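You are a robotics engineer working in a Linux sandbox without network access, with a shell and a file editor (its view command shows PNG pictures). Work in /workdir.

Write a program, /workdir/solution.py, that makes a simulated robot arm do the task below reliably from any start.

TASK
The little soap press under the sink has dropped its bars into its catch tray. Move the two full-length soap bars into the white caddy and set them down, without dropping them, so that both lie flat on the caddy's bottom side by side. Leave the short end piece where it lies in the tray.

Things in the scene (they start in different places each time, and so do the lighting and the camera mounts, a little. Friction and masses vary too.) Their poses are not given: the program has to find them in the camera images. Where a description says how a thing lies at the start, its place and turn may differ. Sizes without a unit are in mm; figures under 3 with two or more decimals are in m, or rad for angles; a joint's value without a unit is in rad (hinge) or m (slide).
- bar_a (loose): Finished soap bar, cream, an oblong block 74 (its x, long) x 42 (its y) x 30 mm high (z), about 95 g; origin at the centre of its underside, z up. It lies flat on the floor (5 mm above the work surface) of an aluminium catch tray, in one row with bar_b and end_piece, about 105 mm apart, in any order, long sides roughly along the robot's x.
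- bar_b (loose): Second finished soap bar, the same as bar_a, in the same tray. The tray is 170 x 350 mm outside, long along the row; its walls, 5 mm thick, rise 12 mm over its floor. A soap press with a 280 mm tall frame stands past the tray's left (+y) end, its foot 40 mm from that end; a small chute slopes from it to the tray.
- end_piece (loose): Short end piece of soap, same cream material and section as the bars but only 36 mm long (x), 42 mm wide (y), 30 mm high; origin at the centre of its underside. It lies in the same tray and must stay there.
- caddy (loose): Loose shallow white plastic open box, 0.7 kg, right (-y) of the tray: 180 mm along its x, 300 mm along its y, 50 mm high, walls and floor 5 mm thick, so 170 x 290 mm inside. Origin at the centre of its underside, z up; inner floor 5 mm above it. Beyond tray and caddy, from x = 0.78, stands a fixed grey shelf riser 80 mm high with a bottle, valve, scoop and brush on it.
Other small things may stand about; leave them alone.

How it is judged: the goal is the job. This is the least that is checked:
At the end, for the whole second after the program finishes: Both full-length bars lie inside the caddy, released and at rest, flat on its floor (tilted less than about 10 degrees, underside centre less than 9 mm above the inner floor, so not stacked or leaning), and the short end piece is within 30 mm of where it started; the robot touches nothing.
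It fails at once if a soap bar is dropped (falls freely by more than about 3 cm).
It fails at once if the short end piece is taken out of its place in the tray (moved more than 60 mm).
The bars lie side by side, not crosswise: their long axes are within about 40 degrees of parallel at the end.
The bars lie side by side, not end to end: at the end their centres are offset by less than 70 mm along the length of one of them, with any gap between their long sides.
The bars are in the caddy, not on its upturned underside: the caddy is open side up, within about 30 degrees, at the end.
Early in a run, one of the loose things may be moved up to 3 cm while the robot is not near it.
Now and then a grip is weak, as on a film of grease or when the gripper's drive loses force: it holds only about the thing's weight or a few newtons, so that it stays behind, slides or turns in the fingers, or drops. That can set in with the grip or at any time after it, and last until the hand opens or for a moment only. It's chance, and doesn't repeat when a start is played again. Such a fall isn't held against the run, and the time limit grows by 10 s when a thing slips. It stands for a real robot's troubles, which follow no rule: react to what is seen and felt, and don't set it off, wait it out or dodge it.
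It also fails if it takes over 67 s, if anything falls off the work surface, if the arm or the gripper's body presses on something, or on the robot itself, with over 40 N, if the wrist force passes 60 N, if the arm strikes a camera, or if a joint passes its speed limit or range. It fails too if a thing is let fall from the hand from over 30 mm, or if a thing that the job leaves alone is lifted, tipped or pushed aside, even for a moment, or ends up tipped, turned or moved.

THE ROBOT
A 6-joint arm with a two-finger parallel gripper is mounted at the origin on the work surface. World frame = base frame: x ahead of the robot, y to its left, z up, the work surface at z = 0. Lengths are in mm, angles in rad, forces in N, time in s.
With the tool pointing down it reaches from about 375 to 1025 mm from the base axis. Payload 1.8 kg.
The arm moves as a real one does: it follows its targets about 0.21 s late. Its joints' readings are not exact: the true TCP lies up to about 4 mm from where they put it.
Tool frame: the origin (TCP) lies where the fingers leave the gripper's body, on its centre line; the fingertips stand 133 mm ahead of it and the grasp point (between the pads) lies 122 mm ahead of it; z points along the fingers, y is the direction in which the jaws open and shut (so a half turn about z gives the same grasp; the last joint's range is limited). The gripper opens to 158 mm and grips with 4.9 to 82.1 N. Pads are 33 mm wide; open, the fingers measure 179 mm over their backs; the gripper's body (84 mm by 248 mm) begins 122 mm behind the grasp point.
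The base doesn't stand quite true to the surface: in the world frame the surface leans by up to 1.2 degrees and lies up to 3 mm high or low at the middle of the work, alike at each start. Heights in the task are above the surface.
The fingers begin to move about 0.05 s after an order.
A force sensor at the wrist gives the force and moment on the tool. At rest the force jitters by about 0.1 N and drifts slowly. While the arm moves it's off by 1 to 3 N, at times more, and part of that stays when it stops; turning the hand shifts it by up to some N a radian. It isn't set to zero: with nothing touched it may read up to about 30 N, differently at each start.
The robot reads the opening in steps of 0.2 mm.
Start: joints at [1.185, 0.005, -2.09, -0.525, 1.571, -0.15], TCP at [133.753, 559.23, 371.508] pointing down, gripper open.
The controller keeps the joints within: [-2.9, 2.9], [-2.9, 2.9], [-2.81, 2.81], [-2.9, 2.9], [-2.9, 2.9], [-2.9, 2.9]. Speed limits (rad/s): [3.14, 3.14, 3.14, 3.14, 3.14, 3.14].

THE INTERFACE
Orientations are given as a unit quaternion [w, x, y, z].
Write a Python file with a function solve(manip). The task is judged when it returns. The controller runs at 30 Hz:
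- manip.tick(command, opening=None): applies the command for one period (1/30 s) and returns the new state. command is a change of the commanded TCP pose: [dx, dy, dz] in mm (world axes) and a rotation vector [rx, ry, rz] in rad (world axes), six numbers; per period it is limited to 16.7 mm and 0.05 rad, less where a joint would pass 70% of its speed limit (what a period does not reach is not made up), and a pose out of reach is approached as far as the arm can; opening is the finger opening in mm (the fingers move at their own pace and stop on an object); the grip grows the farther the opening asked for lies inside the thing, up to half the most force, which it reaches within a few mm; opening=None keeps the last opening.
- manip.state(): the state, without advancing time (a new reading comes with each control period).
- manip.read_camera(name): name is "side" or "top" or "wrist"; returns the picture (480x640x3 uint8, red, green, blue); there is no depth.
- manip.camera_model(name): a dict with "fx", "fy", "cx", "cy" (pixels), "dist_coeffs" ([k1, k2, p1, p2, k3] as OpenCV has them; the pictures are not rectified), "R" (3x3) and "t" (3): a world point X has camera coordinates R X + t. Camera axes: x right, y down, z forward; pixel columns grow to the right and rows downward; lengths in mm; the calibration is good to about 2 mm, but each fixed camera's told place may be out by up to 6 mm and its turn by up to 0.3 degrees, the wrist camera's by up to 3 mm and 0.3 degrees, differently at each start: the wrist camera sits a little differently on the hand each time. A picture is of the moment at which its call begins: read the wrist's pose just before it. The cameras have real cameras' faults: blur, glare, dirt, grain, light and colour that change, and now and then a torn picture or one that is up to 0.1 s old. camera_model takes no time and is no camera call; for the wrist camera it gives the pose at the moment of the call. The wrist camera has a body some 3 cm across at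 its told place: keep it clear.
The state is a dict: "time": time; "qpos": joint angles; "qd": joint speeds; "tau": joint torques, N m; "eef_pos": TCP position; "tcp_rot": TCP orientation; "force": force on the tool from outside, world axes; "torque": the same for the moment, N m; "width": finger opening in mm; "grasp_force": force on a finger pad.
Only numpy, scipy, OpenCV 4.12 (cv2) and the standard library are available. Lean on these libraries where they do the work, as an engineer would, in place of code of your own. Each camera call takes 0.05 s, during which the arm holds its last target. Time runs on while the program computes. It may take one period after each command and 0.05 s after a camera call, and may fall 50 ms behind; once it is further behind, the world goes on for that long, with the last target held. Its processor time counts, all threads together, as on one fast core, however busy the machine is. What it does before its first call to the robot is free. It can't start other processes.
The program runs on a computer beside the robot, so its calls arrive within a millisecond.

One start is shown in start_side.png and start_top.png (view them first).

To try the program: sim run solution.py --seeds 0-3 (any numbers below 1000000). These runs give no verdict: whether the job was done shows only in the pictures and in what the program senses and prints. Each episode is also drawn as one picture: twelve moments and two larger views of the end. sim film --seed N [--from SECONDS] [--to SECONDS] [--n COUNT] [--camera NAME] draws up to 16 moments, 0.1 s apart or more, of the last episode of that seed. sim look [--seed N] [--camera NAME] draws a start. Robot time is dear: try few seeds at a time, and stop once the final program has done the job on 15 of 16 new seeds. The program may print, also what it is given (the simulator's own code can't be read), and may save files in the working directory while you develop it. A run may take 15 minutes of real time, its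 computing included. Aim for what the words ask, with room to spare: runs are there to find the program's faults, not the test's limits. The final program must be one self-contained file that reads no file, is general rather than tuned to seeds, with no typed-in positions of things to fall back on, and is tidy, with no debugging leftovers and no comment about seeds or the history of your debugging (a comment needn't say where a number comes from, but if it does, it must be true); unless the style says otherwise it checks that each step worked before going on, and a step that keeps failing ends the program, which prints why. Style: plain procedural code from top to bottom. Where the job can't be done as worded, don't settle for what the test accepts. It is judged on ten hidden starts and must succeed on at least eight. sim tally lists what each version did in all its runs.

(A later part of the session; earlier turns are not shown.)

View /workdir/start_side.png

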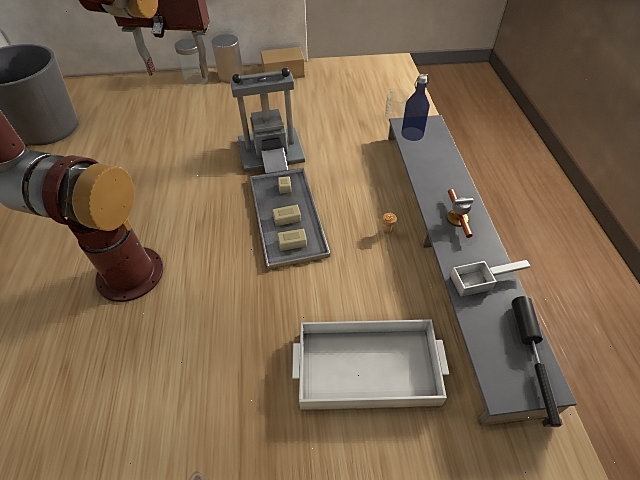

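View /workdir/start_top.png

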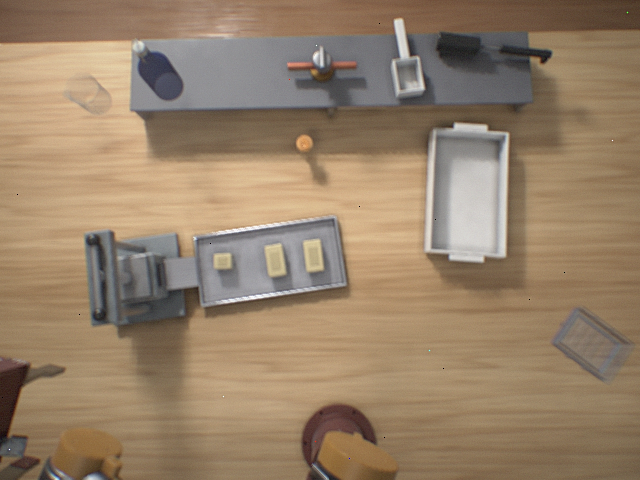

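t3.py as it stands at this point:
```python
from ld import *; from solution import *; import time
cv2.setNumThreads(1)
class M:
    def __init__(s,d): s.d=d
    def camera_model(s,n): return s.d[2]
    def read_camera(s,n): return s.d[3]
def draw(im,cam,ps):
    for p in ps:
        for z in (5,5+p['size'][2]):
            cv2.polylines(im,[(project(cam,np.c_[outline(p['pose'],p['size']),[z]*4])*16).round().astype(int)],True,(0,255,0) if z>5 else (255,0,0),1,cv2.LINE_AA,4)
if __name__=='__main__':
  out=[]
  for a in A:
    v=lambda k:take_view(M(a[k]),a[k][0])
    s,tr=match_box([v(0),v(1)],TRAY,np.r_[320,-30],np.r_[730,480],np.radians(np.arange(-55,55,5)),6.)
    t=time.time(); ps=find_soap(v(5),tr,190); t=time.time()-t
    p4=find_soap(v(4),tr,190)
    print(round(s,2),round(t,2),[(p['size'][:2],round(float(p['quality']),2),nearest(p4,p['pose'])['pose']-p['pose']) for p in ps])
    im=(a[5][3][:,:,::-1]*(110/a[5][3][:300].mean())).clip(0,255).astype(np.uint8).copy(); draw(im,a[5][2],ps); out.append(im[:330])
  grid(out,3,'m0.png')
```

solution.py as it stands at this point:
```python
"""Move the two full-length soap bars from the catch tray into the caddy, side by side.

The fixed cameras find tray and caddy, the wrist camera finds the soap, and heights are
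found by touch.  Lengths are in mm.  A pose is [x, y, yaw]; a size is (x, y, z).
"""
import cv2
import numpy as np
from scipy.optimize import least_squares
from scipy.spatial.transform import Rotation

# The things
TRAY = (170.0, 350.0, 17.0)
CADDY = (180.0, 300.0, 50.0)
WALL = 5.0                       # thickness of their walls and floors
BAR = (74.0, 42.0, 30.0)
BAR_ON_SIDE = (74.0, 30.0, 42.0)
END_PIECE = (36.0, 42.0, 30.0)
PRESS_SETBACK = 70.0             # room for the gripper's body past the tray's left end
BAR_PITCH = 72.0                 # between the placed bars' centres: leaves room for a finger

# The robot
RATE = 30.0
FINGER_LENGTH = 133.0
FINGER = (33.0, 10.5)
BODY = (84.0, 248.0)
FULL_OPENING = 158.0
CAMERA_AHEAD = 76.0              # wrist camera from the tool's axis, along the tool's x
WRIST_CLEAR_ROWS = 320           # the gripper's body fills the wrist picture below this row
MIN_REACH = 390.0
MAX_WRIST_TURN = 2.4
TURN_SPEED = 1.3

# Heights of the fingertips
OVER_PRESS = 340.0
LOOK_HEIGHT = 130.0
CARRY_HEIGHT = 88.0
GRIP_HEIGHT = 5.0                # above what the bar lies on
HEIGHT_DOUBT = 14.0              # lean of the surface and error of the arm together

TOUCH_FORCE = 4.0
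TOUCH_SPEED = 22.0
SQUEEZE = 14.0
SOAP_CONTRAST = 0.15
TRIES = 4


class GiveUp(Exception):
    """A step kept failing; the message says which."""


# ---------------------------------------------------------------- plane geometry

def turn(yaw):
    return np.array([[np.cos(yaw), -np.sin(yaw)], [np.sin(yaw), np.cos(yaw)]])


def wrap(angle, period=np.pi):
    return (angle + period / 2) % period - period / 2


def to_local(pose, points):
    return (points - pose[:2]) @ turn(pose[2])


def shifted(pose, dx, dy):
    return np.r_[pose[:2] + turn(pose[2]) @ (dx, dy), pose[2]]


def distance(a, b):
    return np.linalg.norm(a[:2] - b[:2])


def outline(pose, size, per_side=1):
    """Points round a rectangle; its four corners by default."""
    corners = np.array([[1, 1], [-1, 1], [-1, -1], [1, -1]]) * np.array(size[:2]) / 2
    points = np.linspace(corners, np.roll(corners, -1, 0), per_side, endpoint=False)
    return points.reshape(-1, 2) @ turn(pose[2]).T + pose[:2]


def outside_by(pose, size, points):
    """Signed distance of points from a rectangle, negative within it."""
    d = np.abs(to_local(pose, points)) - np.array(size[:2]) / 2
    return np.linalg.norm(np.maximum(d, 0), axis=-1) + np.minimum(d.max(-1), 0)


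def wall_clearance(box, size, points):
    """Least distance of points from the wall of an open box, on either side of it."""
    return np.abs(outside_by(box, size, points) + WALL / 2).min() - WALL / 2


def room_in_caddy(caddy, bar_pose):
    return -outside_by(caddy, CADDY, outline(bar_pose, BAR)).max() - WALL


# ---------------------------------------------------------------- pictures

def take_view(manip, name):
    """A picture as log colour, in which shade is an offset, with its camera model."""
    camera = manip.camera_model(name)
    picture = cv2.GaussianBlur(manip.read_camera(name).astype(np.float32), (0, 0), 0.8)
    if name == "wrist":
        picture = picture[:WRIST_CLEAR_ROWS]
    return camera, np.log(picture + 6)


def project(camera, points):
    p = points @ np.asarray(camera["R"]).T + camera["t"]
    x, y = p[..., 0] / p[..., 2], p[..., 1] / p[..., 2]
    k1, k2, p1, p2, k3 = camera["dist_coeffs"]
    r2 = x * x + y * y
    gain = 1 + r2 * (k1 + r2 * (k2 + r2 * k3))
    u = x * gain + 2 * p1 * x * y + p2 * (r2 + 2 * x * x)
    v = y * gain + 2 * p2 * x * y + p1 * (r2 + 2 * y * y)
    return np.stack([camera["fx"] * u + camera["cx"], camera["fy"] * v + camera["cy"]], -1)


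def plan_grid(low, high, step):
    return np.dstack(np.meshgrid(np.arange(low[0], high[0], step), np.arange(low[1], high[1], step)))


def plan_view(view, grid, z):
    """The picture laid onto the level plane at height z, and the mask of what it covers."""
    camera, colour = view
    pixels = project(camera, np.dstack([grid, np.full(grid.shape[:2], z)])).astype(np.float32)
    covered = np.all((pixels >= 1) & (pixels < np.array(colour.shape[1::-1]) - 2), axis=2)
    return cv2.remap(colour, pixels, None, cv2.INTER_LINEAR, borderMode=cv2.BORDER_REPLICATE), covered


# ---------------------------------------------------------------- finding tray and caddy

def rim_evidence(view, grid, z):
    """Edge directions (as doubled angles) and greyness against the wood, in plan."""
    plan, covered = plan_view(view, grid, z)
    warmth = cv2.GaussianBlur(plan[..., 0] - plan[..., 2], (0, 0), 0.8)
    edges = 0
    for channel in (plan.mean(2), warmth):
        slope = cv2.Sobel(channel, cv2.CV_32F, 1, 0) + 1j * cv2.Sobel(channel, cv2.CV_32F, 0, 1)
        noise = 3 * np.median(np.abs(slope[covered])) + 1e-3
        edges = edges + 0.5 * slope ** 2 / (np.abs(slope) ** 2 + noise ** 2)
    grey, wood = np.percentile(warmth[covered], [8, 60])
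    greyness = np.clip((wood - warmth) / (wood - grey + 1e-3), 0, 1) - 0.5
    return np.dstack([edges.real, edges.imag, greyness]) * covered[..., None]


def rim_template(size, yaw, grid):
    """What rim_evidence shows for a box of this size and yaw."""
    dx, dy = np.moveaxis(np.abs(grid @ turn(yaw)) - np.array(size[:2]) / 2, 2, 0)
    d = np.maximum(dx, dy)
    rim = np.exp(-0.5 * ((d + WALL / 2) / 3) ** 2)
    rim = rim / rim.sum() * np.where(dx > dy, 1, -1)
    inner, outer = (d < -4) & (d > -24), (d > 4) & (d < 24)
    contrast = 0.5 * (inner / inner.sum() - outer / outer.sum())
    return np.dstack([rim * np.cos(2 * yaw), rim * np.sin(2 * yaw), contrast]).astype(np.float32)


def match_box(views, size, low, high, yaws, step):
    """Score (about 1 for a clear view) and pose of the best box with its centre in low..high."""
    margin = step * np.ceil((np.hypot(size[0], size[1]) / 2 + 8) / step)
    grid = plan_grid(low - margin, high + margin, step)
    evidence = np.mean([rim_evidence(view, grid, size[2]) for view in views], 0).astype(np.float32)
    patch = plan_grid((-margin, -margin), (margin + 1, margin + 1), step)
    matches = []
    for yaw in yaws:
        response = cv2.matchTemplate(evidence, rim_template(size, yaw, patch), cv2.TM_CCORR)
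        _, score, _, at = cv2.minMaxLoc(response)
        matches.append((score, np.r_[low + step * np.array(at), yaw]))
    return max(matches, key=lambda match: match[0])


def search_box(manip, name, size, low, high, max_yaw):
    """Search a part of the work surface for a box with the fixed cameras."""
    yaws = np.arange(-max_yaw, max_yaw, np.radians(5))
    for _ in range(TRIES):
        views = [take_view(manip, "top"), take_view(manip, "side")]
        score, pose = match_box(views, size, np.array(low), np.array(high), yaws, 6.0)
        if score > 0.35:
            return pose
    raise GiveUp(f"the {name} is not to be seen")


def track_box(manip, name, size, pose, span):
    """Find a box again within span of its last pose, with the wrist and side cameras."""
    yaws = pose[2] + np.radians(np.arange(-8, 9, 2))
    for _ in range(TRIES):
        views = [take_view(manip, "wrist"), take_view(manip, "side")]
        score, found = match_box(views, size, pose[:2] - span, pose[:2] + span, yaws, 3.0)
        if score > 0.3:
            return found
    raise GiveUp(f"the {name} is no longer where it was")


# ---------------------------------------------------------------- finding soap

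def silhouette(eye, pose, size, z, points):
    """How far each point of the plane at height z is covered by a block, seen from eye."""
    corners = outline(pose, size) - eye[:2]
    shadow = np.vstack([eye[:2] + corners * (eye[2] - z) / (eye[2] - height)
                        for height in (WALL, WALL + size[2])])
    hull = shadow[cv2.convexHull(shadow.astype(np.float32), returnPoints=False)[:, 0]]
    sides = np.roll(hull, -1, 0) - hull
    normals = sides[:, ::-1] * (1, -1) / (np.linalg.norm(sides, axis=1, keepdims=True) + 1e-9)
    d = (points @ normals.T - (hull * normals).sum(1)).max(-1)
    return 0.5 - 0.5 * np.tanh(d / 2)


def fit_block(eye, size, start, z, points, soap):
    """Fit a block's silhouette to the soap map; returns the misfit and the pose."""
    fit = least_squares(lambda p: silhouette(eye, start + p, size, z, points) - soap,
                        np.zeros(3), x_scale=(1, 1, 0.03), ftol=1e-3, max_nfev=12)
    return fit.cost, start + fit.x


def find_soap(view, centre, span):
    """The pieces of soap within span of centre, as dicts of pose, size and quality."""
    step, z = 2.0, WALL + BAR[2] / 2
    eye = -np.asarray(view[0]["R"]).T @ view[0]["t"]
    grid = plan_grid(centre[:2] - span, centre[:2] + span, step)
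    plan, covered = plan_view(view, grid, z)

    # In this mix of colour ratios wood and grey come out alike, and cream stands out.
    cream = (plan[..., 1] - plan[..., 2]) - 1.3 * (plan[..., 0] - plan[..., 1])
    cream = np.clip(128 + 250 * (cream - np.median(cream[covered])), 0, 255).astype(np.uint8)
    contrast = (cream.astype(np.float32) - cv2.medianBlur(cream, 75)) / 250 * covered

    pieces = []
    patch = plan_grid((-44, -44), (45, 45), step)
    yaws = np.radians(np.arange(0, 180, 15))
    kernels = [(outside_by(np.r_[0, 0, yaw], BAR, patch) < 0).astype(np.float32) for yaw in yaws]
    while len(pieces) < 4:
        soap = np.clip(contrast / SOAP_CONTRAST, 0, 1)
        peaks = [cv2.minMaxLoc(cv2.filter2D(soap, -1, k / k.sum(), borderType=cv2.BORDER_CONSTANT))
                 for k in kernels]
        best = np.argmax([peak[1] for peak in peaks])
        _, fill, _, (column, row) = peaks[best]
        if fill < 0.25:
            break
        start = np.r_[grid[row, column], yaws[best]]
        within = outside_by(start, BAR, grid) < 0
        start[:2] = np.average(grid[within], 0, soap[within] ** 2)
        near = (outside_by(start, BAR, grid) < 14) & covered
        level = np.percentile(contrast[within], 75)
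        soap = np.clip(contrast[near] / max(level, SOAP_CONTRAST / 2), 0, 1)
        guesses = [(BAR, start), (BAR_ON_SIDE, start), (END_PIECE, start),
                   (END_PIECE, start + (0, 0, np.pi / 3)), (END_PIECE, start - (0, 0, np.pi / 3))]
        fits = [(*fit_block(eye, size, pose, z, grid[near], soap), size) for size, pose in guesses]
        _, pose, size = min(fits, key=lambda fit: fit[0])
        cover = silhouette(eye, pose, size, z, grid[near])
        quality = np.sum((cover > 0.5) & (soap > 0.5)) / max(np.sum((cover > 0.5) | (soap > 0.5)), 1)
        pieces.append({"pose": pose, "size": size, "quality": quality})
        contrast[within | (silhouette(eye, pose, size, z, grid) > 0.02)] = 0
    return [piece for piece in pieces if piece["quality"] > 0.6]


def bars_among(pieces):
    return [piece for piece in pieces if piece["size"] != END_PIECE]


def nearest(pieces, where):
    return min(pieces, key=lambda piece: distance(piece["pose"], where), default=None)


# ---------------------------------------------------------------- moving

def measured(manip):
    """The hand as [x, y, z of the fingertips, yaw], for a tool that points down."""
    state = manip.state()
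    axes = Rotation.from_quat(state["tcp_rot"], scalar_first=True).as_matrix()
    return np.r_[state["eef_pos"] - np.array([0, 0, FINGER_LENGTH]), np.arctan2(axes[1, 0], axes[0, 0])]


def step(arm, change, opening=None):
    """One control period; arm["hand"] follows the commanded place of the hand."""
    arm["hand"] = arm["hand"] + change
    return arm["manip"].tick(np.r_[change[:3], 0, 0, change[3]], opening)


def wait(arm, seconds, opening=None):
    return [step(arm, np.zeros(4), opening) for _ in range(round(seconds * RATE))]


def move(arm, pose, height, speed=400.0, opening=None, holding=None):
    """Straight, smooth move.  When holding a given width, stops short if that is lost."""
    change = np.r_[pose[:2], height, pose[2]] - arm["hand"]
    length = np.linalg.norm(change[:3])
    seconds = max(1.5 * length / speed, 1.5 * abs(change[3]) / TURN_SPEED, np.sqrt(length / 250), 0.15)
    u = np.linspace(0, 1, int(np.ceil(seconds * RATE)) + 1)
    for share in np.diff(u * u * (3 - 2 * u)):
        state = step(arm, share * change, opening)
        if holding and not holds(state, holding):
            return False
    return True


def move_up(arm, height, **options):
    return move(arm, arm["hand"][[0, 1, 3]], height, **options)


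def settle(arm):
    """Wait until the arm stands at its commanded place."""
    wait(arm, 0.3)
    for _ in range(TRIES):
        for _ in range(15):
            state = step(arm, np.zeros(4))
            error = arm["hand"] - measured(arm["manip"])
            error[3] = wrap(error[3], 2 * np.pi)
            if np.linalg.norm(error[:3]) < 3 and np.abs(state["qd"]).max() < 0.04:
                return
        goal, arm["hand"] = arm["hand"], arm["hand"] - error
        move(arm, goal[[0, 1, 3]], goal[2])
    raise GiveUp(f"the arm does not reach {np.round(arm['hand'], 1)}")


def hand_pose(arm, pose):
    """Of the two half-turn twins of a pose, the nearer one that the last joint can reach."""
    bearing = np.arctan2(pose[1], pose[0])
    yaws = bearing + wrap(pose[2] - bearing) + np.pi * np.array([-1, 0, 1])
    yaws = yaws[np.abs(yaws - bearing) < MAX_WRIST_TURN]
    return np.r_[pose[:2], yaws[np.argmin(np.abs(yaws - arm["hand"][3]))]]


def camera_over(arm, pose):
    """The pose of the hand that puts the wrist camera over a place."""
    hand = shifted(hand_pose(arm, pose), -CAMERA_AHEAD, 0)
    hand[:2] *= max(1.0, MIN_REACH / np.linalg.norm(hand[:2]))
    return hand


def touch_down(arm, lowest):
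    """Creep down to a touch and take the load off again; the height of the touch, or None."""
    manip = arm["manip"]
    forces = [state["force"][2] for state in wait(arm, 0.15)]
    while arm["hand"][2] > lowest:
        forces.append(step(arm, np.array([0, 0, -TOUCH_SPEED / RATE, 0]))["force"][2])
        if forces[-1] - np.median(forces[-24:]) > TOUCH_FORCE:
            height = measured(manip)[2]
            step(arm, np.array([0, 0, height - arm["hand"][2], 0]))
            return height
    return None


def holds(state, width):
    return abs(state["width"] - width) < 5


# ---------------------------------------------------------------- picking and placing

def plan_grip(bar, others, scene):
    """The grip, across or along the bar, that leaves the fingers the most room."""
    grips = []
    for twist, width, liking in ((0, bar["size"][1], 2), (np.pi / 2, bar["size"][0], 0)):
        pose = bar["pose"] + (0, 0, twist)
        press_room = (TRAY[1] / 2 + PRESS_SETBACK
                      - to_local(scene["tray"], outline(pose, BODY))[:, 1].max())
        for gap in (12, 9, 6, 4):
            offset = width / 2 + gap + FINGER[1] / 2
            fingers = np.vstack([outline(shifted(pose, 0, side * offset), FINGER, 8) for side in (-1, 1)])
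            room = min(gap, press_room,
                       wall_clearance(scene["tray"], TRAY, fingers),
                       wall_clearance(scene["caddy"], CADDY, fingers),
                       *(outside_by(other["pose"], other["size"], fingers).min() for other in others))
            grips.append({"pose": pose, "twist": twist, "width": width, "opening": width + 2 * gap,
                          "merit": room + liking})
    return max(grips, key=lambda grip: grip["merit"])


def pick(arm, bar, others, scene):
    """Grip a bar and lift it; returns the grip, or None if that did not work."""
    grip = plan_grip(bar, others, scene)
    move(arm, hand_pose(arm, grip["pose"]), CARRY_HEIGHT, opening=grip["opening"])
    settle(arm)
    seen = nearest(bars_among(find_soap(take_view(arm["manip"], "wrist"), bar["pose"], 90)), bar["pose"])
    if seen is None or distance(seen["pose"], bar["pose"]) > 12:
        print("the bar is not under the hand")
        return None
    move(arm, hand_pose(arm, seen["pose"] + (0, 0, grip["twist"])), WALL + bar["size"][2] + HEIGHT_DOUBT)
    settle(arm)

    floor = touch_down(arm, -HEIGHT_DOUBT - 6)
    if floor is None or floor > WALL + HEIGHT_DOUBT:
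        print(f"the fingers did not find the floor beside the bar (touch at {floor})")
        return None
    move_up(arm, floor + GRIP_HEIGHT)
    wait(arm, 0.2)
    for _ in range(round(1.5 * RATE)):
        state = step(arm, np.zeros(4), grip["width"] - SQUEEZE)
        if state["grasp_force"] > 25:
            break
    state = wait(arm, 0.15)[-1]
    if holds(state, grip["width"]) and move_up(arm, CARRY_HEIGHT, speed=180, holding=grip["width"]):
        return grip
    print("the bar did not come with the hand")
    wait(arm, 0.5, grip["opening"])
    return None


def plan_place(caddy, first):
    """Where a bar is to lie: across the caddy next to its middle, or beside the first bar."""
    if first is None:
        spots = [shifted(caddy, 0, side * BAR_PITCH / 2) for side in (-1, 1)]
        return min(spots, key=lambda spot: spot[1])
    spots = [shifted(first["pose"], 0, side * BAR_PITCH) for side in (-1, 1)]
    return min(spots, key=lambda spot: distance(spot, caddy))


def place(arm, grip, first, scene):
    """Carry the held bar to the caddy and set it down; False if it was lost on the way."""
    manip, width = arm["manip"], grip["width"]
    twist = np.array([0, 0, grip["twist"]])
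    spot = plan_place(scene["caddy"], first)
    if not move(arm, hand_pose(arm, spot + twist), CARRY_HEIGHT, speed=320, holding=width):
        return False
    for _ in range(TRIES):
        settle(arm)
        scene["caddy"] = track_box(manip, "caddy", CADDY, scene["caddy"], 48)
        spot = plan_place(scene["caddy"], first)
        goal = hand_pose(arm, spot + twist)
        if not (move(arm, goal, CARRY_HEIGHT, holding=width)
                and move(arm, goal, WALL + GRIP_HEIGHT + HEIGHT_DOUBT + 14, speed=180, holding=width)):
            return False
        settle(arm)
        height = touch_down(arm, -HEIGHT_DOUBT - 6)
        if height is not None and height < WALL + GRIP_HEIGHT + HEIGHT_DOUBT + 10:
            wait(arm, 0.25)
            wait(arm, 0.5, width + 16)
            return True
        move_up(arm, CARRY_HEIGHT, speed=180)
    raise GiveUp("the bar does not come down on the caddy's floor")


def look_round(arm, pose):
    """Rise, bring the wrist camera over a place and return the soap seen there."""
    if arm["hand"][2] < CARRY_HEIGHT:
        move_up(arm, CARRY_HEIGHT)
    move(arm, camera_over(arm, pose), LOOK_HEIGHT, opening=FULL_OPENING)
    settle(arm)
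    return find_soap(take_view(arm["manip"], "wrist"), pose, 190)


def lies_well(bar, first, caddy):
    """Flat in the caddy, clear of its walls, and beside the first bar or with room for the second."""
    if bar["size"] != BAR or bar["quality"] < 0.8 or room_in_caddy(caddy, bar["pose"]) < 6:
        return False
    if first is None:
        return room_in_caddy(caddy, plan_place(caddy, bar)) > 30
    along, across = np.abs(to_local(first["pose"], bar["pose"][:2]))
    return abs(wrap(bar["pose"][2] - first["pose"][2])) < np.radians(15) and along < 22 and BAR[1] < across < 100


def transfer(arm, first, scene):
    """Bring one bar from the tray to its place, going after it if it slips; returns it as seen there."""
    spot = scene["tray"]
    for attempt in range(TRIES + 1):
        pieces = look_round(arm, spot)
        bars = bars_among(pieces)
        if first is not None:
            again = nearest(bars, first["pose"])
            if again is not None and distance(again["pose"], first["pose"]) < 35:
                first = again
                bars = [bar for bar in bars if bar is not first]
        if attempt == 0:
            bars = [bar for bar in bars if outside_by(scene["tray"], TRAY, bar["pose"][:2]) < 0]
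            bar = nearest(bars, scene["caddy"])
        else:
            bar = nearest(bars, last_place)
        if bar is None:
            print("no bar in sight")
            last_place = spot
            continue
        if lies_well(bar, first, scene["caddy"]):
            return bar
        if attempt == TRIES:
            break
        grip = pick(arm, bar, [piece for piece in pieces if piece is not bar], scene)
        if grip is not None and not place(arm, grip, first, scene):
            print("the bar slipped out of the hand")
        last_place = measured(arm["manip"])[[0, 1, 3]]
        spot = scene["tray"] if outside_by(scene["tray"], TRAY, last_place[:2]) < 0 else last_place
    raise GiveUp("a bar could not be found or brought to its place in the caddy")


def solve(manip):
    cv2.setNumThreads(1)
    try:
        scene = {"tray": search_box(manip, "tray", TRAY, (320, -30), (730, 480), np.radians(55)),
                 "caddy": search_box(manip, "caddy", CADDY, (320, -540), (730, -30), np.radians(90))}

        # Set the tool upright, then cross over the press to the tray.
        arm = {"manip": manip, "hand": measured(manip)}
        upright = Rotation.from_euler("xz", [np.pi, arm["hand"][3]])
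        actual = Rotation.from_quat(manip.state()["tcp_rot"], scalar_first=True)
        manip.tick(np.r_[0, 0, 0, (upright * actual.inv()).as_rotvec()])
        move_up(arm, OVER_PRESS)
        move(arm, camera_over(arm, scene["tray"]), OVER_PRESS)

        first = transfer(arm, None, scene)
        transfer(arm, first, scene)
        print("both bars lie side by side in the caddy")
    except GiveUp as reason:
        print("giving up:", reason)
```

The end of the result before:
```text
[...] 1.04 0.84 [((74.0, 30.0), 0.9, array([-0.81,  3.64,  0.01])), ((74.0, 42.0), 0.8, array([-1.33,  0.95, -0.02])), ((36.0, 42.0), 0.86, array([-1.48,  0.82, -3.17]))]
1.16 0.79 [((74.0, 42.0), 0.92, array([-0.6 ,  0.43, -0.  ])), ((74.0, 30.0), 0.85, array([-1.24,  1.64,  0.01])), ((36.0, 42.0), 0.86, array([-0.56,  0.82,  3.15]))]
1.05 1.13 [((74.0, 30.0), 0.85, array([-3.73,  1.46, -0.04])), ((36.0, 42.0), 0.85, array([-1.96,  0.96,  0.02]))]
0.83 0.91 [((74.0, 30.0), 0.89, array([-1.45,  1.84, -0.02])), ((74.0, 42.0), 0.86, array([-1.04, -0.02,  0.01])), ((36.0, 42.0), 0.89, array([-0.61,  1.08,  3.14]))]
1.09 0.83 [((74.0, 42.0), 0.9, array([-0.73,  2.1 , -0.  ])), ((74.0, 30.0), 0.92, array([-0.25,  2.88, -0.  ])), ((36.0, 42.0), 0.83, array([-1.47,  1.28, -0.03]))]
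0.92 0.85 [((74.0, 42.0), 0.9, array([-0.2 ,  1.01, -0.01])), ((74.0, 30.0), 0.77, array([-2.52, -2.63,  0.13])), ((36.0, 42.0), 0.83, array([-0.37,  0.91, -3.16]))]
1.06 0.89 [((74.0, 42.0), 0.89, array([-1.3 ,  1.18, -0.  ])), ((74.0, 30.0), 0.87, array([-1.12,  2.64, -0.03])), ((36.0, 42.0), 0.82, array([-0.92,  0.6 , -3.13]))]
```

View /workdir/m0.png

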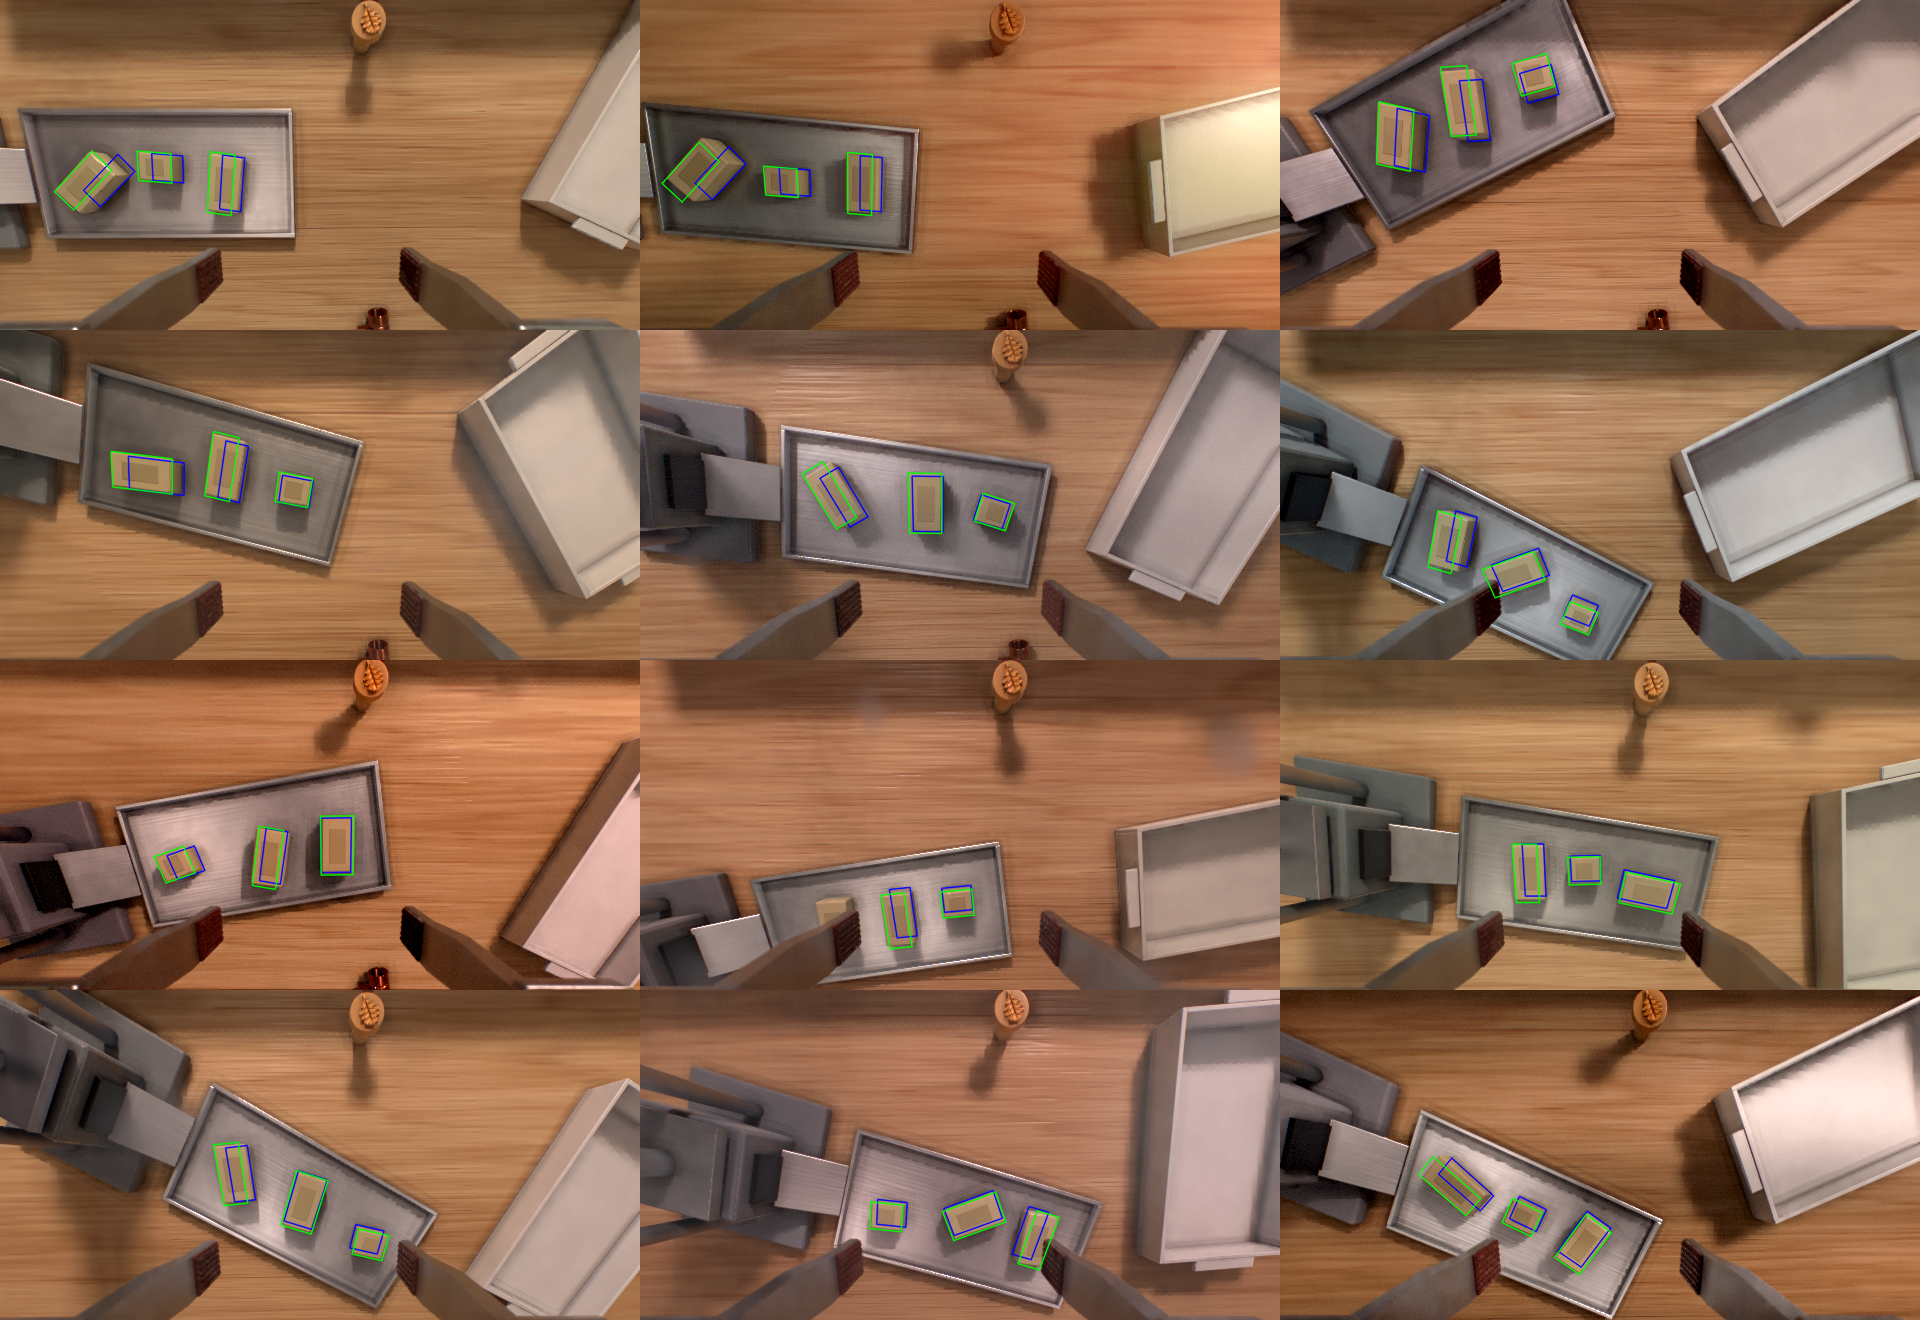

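```bash
cd /workdir; python3 -c "
from t3 import *
out=[]
for i,(x,y) in ((8,(235,165)),(0,(140,135)),(6,(240,140))):
    im=A[i][5][3][y:y+90,x:x+130]; L=np.log(cv2.GaussianBlur(im.astype('f'),(0,0),.8)+6); s=L[...,1]-L[...,2]-1.3*(L[...,0]-L[...,1]); s-=np.median(s)
    out.append(cv2.resize((im[...,::-1]*(130/im.mean())).clip(0,255).astype('u1'),None,fx=6,fy=6,interpolation=0))
    out.append(cv2.cvtColor(cv2.resize((60+s*900).clip(0,255).astype('u1'),None,fx=6,fy=6,interpolation=0),8))
    if i==8: print(s[45,:52])
grid(out,2,'m0.png')
"
```

View /workdir/m0.png

```text
[ 0.13  0.13  0.13  0.14  0.13  0.12  0.12  0.12  0.12  0.12  0.12  0.13  0.14  0.14  0.12  0.12  0.13  0.13  0.13  0.13  0.13  0.14  0.14  0.13  0.13  0.13  0.14  0.15  0.14  0.11  0.07  0.04  0.02
  0.01  0.    0.01  0.01  0.01  0.03  0.02  0.01  0.01  0.    0.    0.01  0.01  0.01  0.    0.    0.01  0.   -0.02]
```

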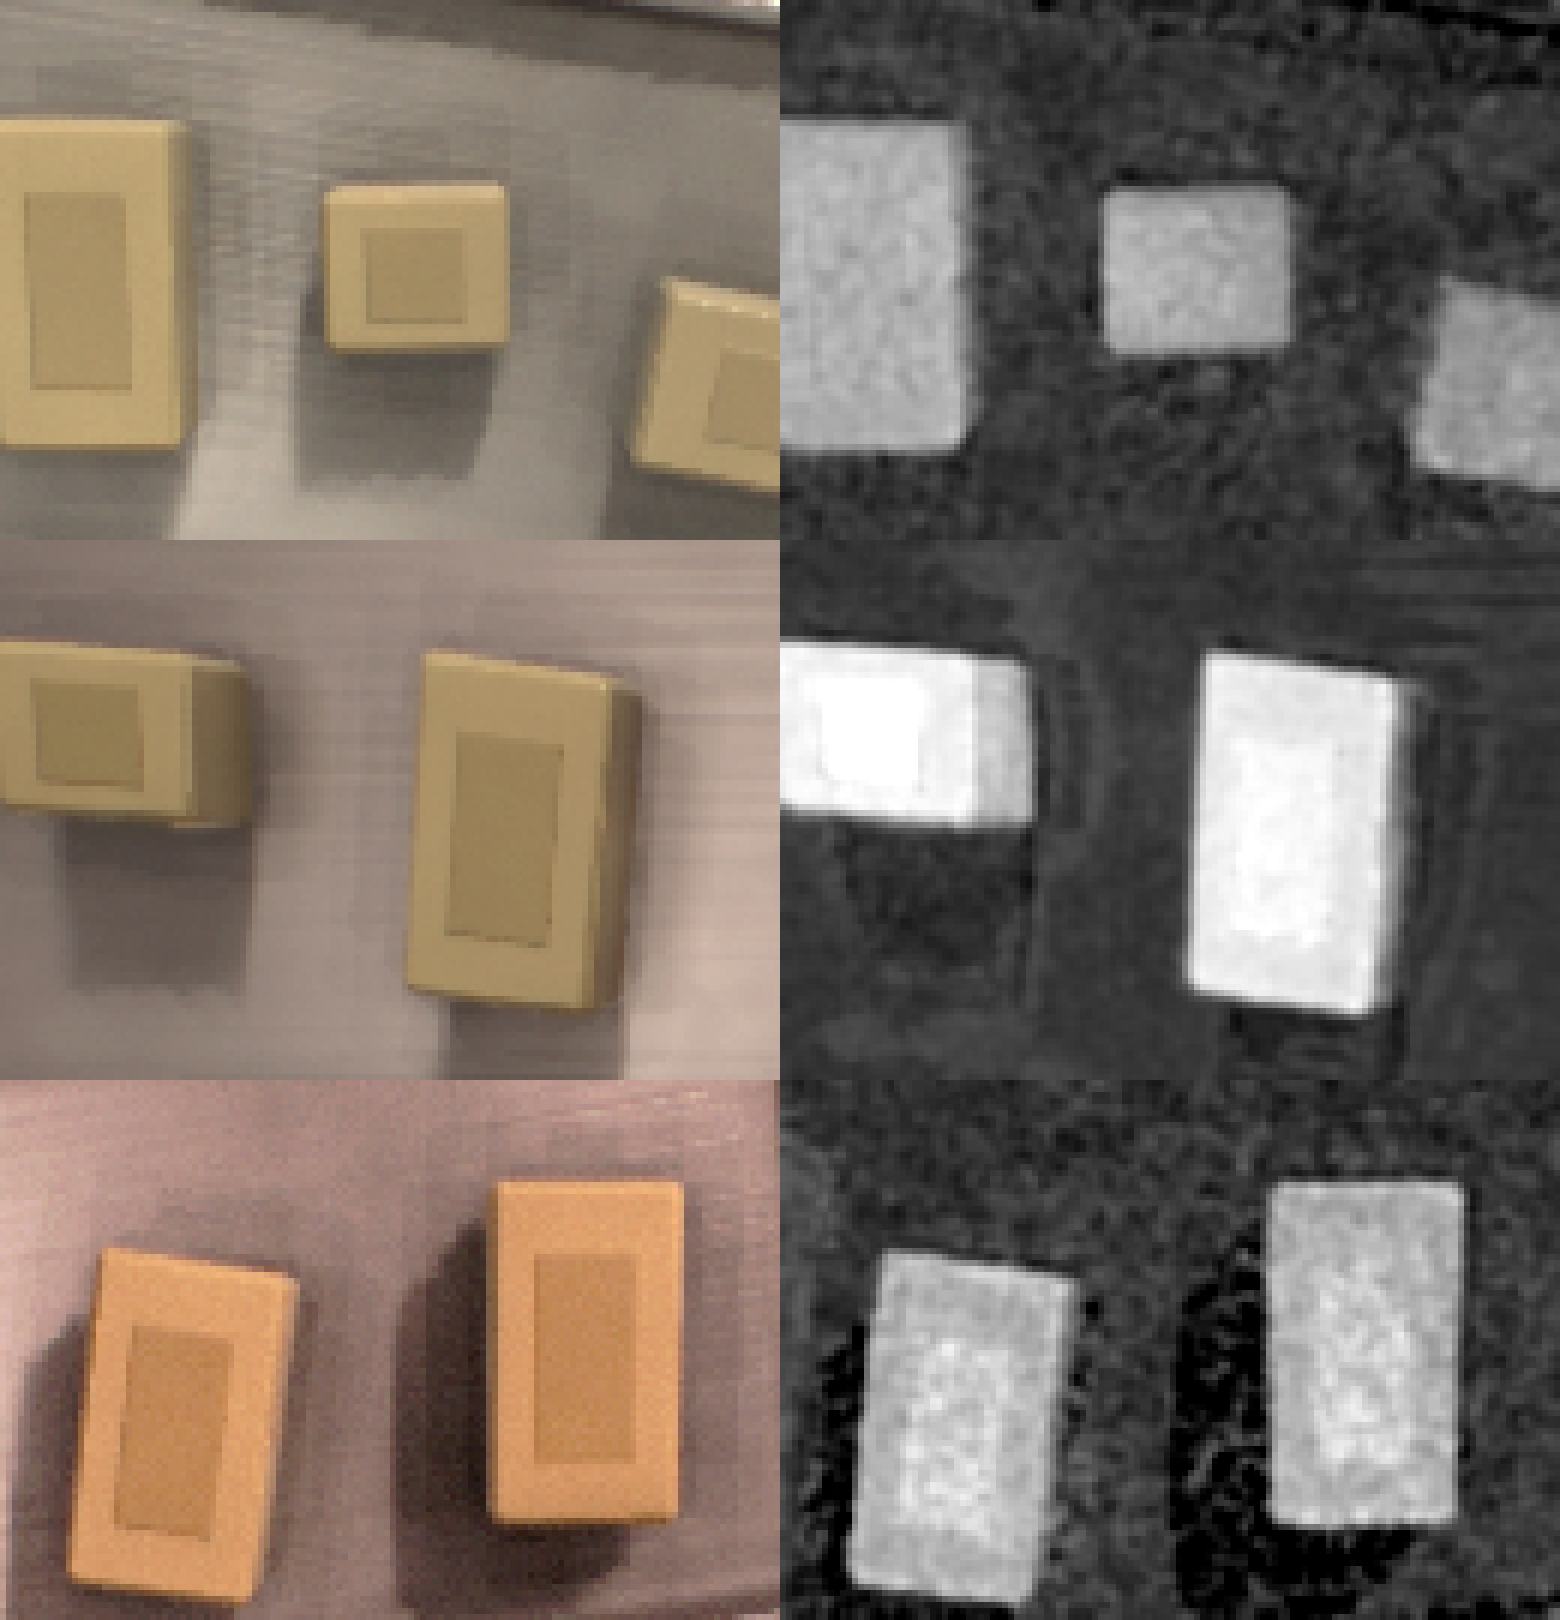

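```bash
cd /workdir; python3 - <<'E'
s=open('solution.py').read()
a=s.index('    pieces = []\n    patch'); b=s.index('def bars_among')
s=s[:a]+'''    pieces = []
    for _ in range(5):
        _, level, _, (column, row) = cv2.minMaxLoc(cv2.blur(np.minimum(contrast, 0.25), (13, 13)))
        if level < MIN_SOAP_CONTRAST:
            break
        window = np.s_[max(row - 40, 0):row + 41, max(column - 40, 0):column + 41]
        points, soap = grid[window], np.clip(2 * contrast[window] / level - 0.3, 0, 1)
        solid = cv2.morphologyEx((soap > 0.5).astype(np.uint8), cv2.MORPH_OPEN, np.ones((5, 5)))
        _, labels = cv2.connectedComponents(solid)
        blob = (labels == labels[min(row, 40), min(column, 40)]) & (solid > 0)
        contrast[max(row - 7, 0):row + 8, max(column - 7, 0):column + 8] = 0
        if not blob.any():
            continue
        middle, sides, angle = cv2.minAreaRect(points[blob].astype(np.float32))
        start = np.r_[middle, np.radians(angle + 90 * (sides[1] > sides[0]))]
        near = (outside_by(start, BAR, points) < 12) & covered[window]
        fits = [(*fit_block(eye, size, start, z, points[near], soap[near]), size)
                for size in (BAR, BAR_ON_SIDE, END_PIECE)]
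        _, pose, size = min(fits, key=lambda fit: fit[0] * (2 if fit[2] == BAR_ON_SIDE else 1))
        cover = silhouette(eye, pose, size, z, points)
        model, found = cover[near] > 0.5, soap[near] > 0.5
        quality = np.sum(model & found) / max(np.sum(model | found), 1)
        contrast[window][cover > 0.02] = 0
        if quality > 0.6:
            pieces.append({"pose": pose, "size": size, "quality": quality})
    return pieces


'''+s[b:]
s=s.replace('SOAP_CONTRAST = 0.15','MIN_SOAP_CONTRAST = 0.05').replace('np.tanh(d / 2)','np.tanh((d + CHAMFER) / 2)')
s=s.replace('PRESS_SETBACK =','CHAMFER = 0.8                    # by which the soap looks smaller all round\nPRESS_SETBACK =')
open('solution.py','w').write(s)
E
python3 t3.py
cat > harness.py <<'E'

# ======== dev harness
import pickle, time as _t
_solve=solve
class _P:
    def __init__(s,m): s.m=m; s.L=[]; s.V=[]; s.E=[]; s.drop=None
    def tick(s,c,opening=None):
        if FAULT: opening=FAULT(s,opening)
        r=s.m.tick(c,opening); s.L.append((r,np.array(c),opening)); return r
    def state(s): return s.m.state()
    def camera_model(s,n): return s.m.camera_model(n)
    def read_camera(s,n):
        st=s.m.state(); c=s.m.camera_model(n); im=s.m.read_camera(n); s.V.append((n,st,c,im)); return im
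def _f(x):
    if isinstance(x,dict): return '{'+' '.join(_f(v) for v in x.values())+'}'
    if isinstance(x,list): return ' '.join(_f(v) for v in x)
    if isinstance(x,float): return '%.2f'%x
    if isinstance(x,tuple) and len(x)==3: return '%dx%d'%x[:2]
    if isinstance(x,tuple): return ' '.join(_f(v) for v in x)
    return str(x)
def solve(m):
    np.set_printoptions(precision=2,suppress=True)
    P=_P(m); g=globals()
    for n in ('match_box','find_soap','touch_down','plan_grip'):
        def w(*a,_o=g[n],_n=n,**k):
            r=_o(*a,**k); P.E.append((_n,len(P.V)-1,r)); s='%.1f %s %s'%(m.state()['time'],_n,_f(r)); P.T.append(s)
            if VERBOSE: print(s)
            return r
        g[n]=w
    P.T=[]
    try: _solve(P)
    finally: pickle.dump((P.V,P.L,P.E,P.T),open('data/%s_%d.pkl'%(TAG,_t.time_ns()),'wb'))
E
cat > dev.sh <<'E'
# dev.sh tag seeds verbose [faultfile]
( cat solution.py; echo "TAG='$1'; VERBOSE=$3; FAULT=None"; [ -n "$4" ] && cat $4; cat harness.py ) > dev.py
sim run dev.py --seeds $2
E
bash dev.sh a 1-2 1
```

```text
1.01 0.41 [((74.0, 42.0), 0.93, array([0.03, 2.52, 0.02])), ((36.0, 42.0), 0.83, array([-0.02,  2.57, -0.01])), ((74.0, 30.0), 0.93, array([-0.72,  2.66, -0.02])), ((36.0, 42.0), 0.61, array([112.22,   2.95,  -0.43]))]
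0.94 0.22 [((74.0, 42.0), 0.93, array([-0.71,  0.73,  0.01])), ((74.0, 42.0), 0.94, array([-0.32,  0.73, -0.01])), ((36.0, 42.0), 0.73, array([-1.42,  1.17, -0.03]))]
1.05 0.22 [((74.0, 42.0), 0.96, array([-0.37,  1.22,  0.01])), ((74.0, 42.0), 0.91, array([-0.18,  1.76, -0.  ])), ((36.0, 42.0), 0.92, array([0.47, 1.06, 1.51]))]
1.08 0.15 [((74.0, 42.0), 0.96, array([-0.07,  1.59,  0.01])), ((36.0, 42.0), 0.78, array([-0.4 ,  0.27,  0.09])), ((74.0, 42.0), 0.93, array([-0.18,  1.3 ,  0.01]))]
1.01 0.21 [((36.0, 42.0), 0.76, array([-0.55,  1.07,  0.04])), ((74.0, 42.0), 0.94, array([-0.39,  0.47, -0.  ])), ((74.0, 42.0), 0.82, array([-0.57,  1.08, -0.01]))]
1.04 0.16 [((74.0, 42.0), 0.92, array([-0.74,  1.76, -0.01])), ((36.0, 42.0), 0.93, array([-1.53,  0.28, -1.68])), ((74.0, 42.0), 0.88, array([-1.31,  0.93, -0.01]))]
1.16 0.21 [((74.0, 42.0), 0.97, array([-0.79,  0.46, -0.  ])), ((74.0, 42.0), 0.93, array([-0.6 ,  0.77, -0.  ])), ((36.0, 42.0), 0.84, array([-0.5 ,  1.19,  0.07]))]
1.05 0.35 [((36.0, 42.0), 0.79, array([-3.59,  0.72, -0.06])), ((74.0, 42.0), 0.88, array([-1.65,  0.35,  0.  ])), ((74.0, 42.0), 0.72, array([84.47, 30.91,  1.69]))]
0.83 0.26 [((74.0, 42.0), 0.94, array([-0.72,  0.82, -0.  ])), ((36.0, 42.0), 0.74, array([-0.88,  0.23, -0.27])), ((74.0, 42.0), 0.94, array([-0.91, -0.01,  0.01]))]
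1.09 0.21 [((36.0, 42.0), 0.81, array([-1.23,  1.4 , -0.05])), ((74.0, 42.0), 0.97, array([-0.67,  2.05, -0.  ])), ((74.0, 42.0), 0.9, array([-0.24,  1.61,  0.01]))]
0.92 0.16 [((74.0, 42.0), 0.97, array([-0.09,  0.95, -0.  ])), ((74.0, 42.0), 0.78, array([-0.67, -0.95,  0.05])), ((36.0, 42.0), 0.83, array([-0.44,  0.38,  0.04]))]
1.06 0.15 [((74.0, 42.0), 0.89, array([-0.47,  0.67, -0.03])), ((74.0, 42.0), 0.96, array([-1.25,  0.99,  0.  ])), ((36.0, 42.0), 0.81, array([-0.63,  0.42,  0.04]))]
seed 1: ran (34.29 s, 0.96 s of it while the program computed)
  peaks (forces smoothed over 0.04 s; joint_speed as a share of its limit): {'wrist_N': 36.68, 'joint_speed': 0.33}
  printed:
    0.3 match_box 0.94 [524.   354.    -0.09]
    0.8 match_box 0.90 [ 518.   -258.      0.26]
    5.4 find_soap {[524.9  248.26   3.03] 74x42 0.87} {[527.31 350.77   1.54] 36x42 0.74} {[542.5  454.64   2.32] 74x42 0.91}
    5.4 plan_grip {[524.9  248.26   3.03] 0 42.00 66.00 14}
    6.6 find_soap {[525.17 247.28   3.06] 74x42 0.94} {[530.34 349.86   3.04] 36x42 0.83}
    9.8 touch_down 3.18
    14.2 match_box 0.68 [ 548.   -288.      0.23]
    17.5 touch_down -0.59
    20.0 find_soap {[ 584.44 -404.15    0.14] 74x42 0.61} {[ 556.92 -322.14    0.27] 74x42 0.82}
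    23.0 find_soap {[542.52 454.6    2.32] 74x42 0.92} {[527.57 351.36   1.46] 36x42 0.74} {[557.26 249.27   1.54] 74x42 0.64}
    23.0 plan_grip {[557.26 249.27   3.12] 1.57 74.00 92.00 9}
    24.3 find_soap 
    the bar is not under the hand
    25.5 find_soap {[542.51 454.67   2.31] 74x42 0.92} {[526.64 351.06   1.57] 36x42 0.74} {[556.81 248.8    1.55] 74x42 0.66}
    25.5 plan_grip {[556.81 248.8    3.12] 1.57 74.00 92.00 9}
    26.7 find_soap 
    the bar is not under the hand
    27.9 find_soap {[542.48 454.58   2.32] 74x42 0.92} {[526.85 351.05   1.6 ] 36x42 0.74} {[556.75 249.36   1.55] 74x42 0.66}
    28.0 plan_grip {[556.75 249.36   3.12] 1.57 74.00 92.00 9}
    29.2 find_soap 
    the bar is not under the hand
    30.5 find_soap {[542.44 454.55   2.31] 74x42 0.91} {[526.96 351.28   1.48] 36x42 0.75} {[556.7  248.89   1.53] 74x42 0.70}
    30.5 plan_grip {[556.7  248.89   3.1 ] 1.57 74.00 92.00 9}
    31.7 find_soap 
    the bar is not under the hand
    32.9 find_soap {[542.44 454.69   2.31] 74x42 0.92} {[526.48 350.87   1.56] 36x42 0.75}
    giving up: a bar could not be found or brought to its place in the caddy
seed 2: ran (36.88 s, 0.78 s of it while the program computed)
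  peaks (forces smoothed over 0.04 s; joint_speed as a share of its limit): {'wrist_N': 27.73, 'joint_speed': 0.3}
  printed:
    0.3 match_box 1.08 [584.   258.    -0.26]
    0.7 match_box 1.02 [ 572.   -234.     -0.96]
    5.5 find_soap {[580.   241.5    2.92] 74x42 0.98} {[574.86 345.31   1.46] 74x42 0.95} {[554.25 154.68   1.41] 36x42 0.82}
    5.5 plan_grip {[580.   241.5    2.92] 0 42.00 66.00 14}
    6.6 find_soap {[581.22 240.69   2.92] 74x42 0.96} {[555.83 152.82   2.97] 36x42 0.93}
    9.7 touch_down 3.44
    13.9 match_box 0.51 [ 590.   -222.     -0.96]
    17.1 touch_down 0.34
    19.4 find_soap {[ 560.51 -244.23    2.2 ] 74x42 0.95}
    21.6 find_soap {[574.84 345.22   1.46] 74x42 0.94} {[554.29 155.27   1.4 ] 36x42 0.83}
    21.6 plan_grip {[574.84 345.22   3.03] 1.57 74.00 98.00 12}
    22.6 find_soap {[576.08 345.02   1.46] 74x42 0.96}
    25.7 touch_down 4.70
    30.2 match_box 0.60 [ 584.   -225.     -0.93]
    33.2 touch_down 1.27
    35.5 find_soap {[ 564.27 -245.19    2.19] 74x42 0.91} {[ 621.99 -203.65    2.2 ] 74x42 0.94} {[ 524.75 -365.97    2.8 ] 36x42 0.60}
    both bars lie side by side in the caddy
seed 1 drawn, picture: /workdir/pics/film_15_1.png
seed 2 drawn, picture: /workdir/pics/film_15_2.png
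2 run
```

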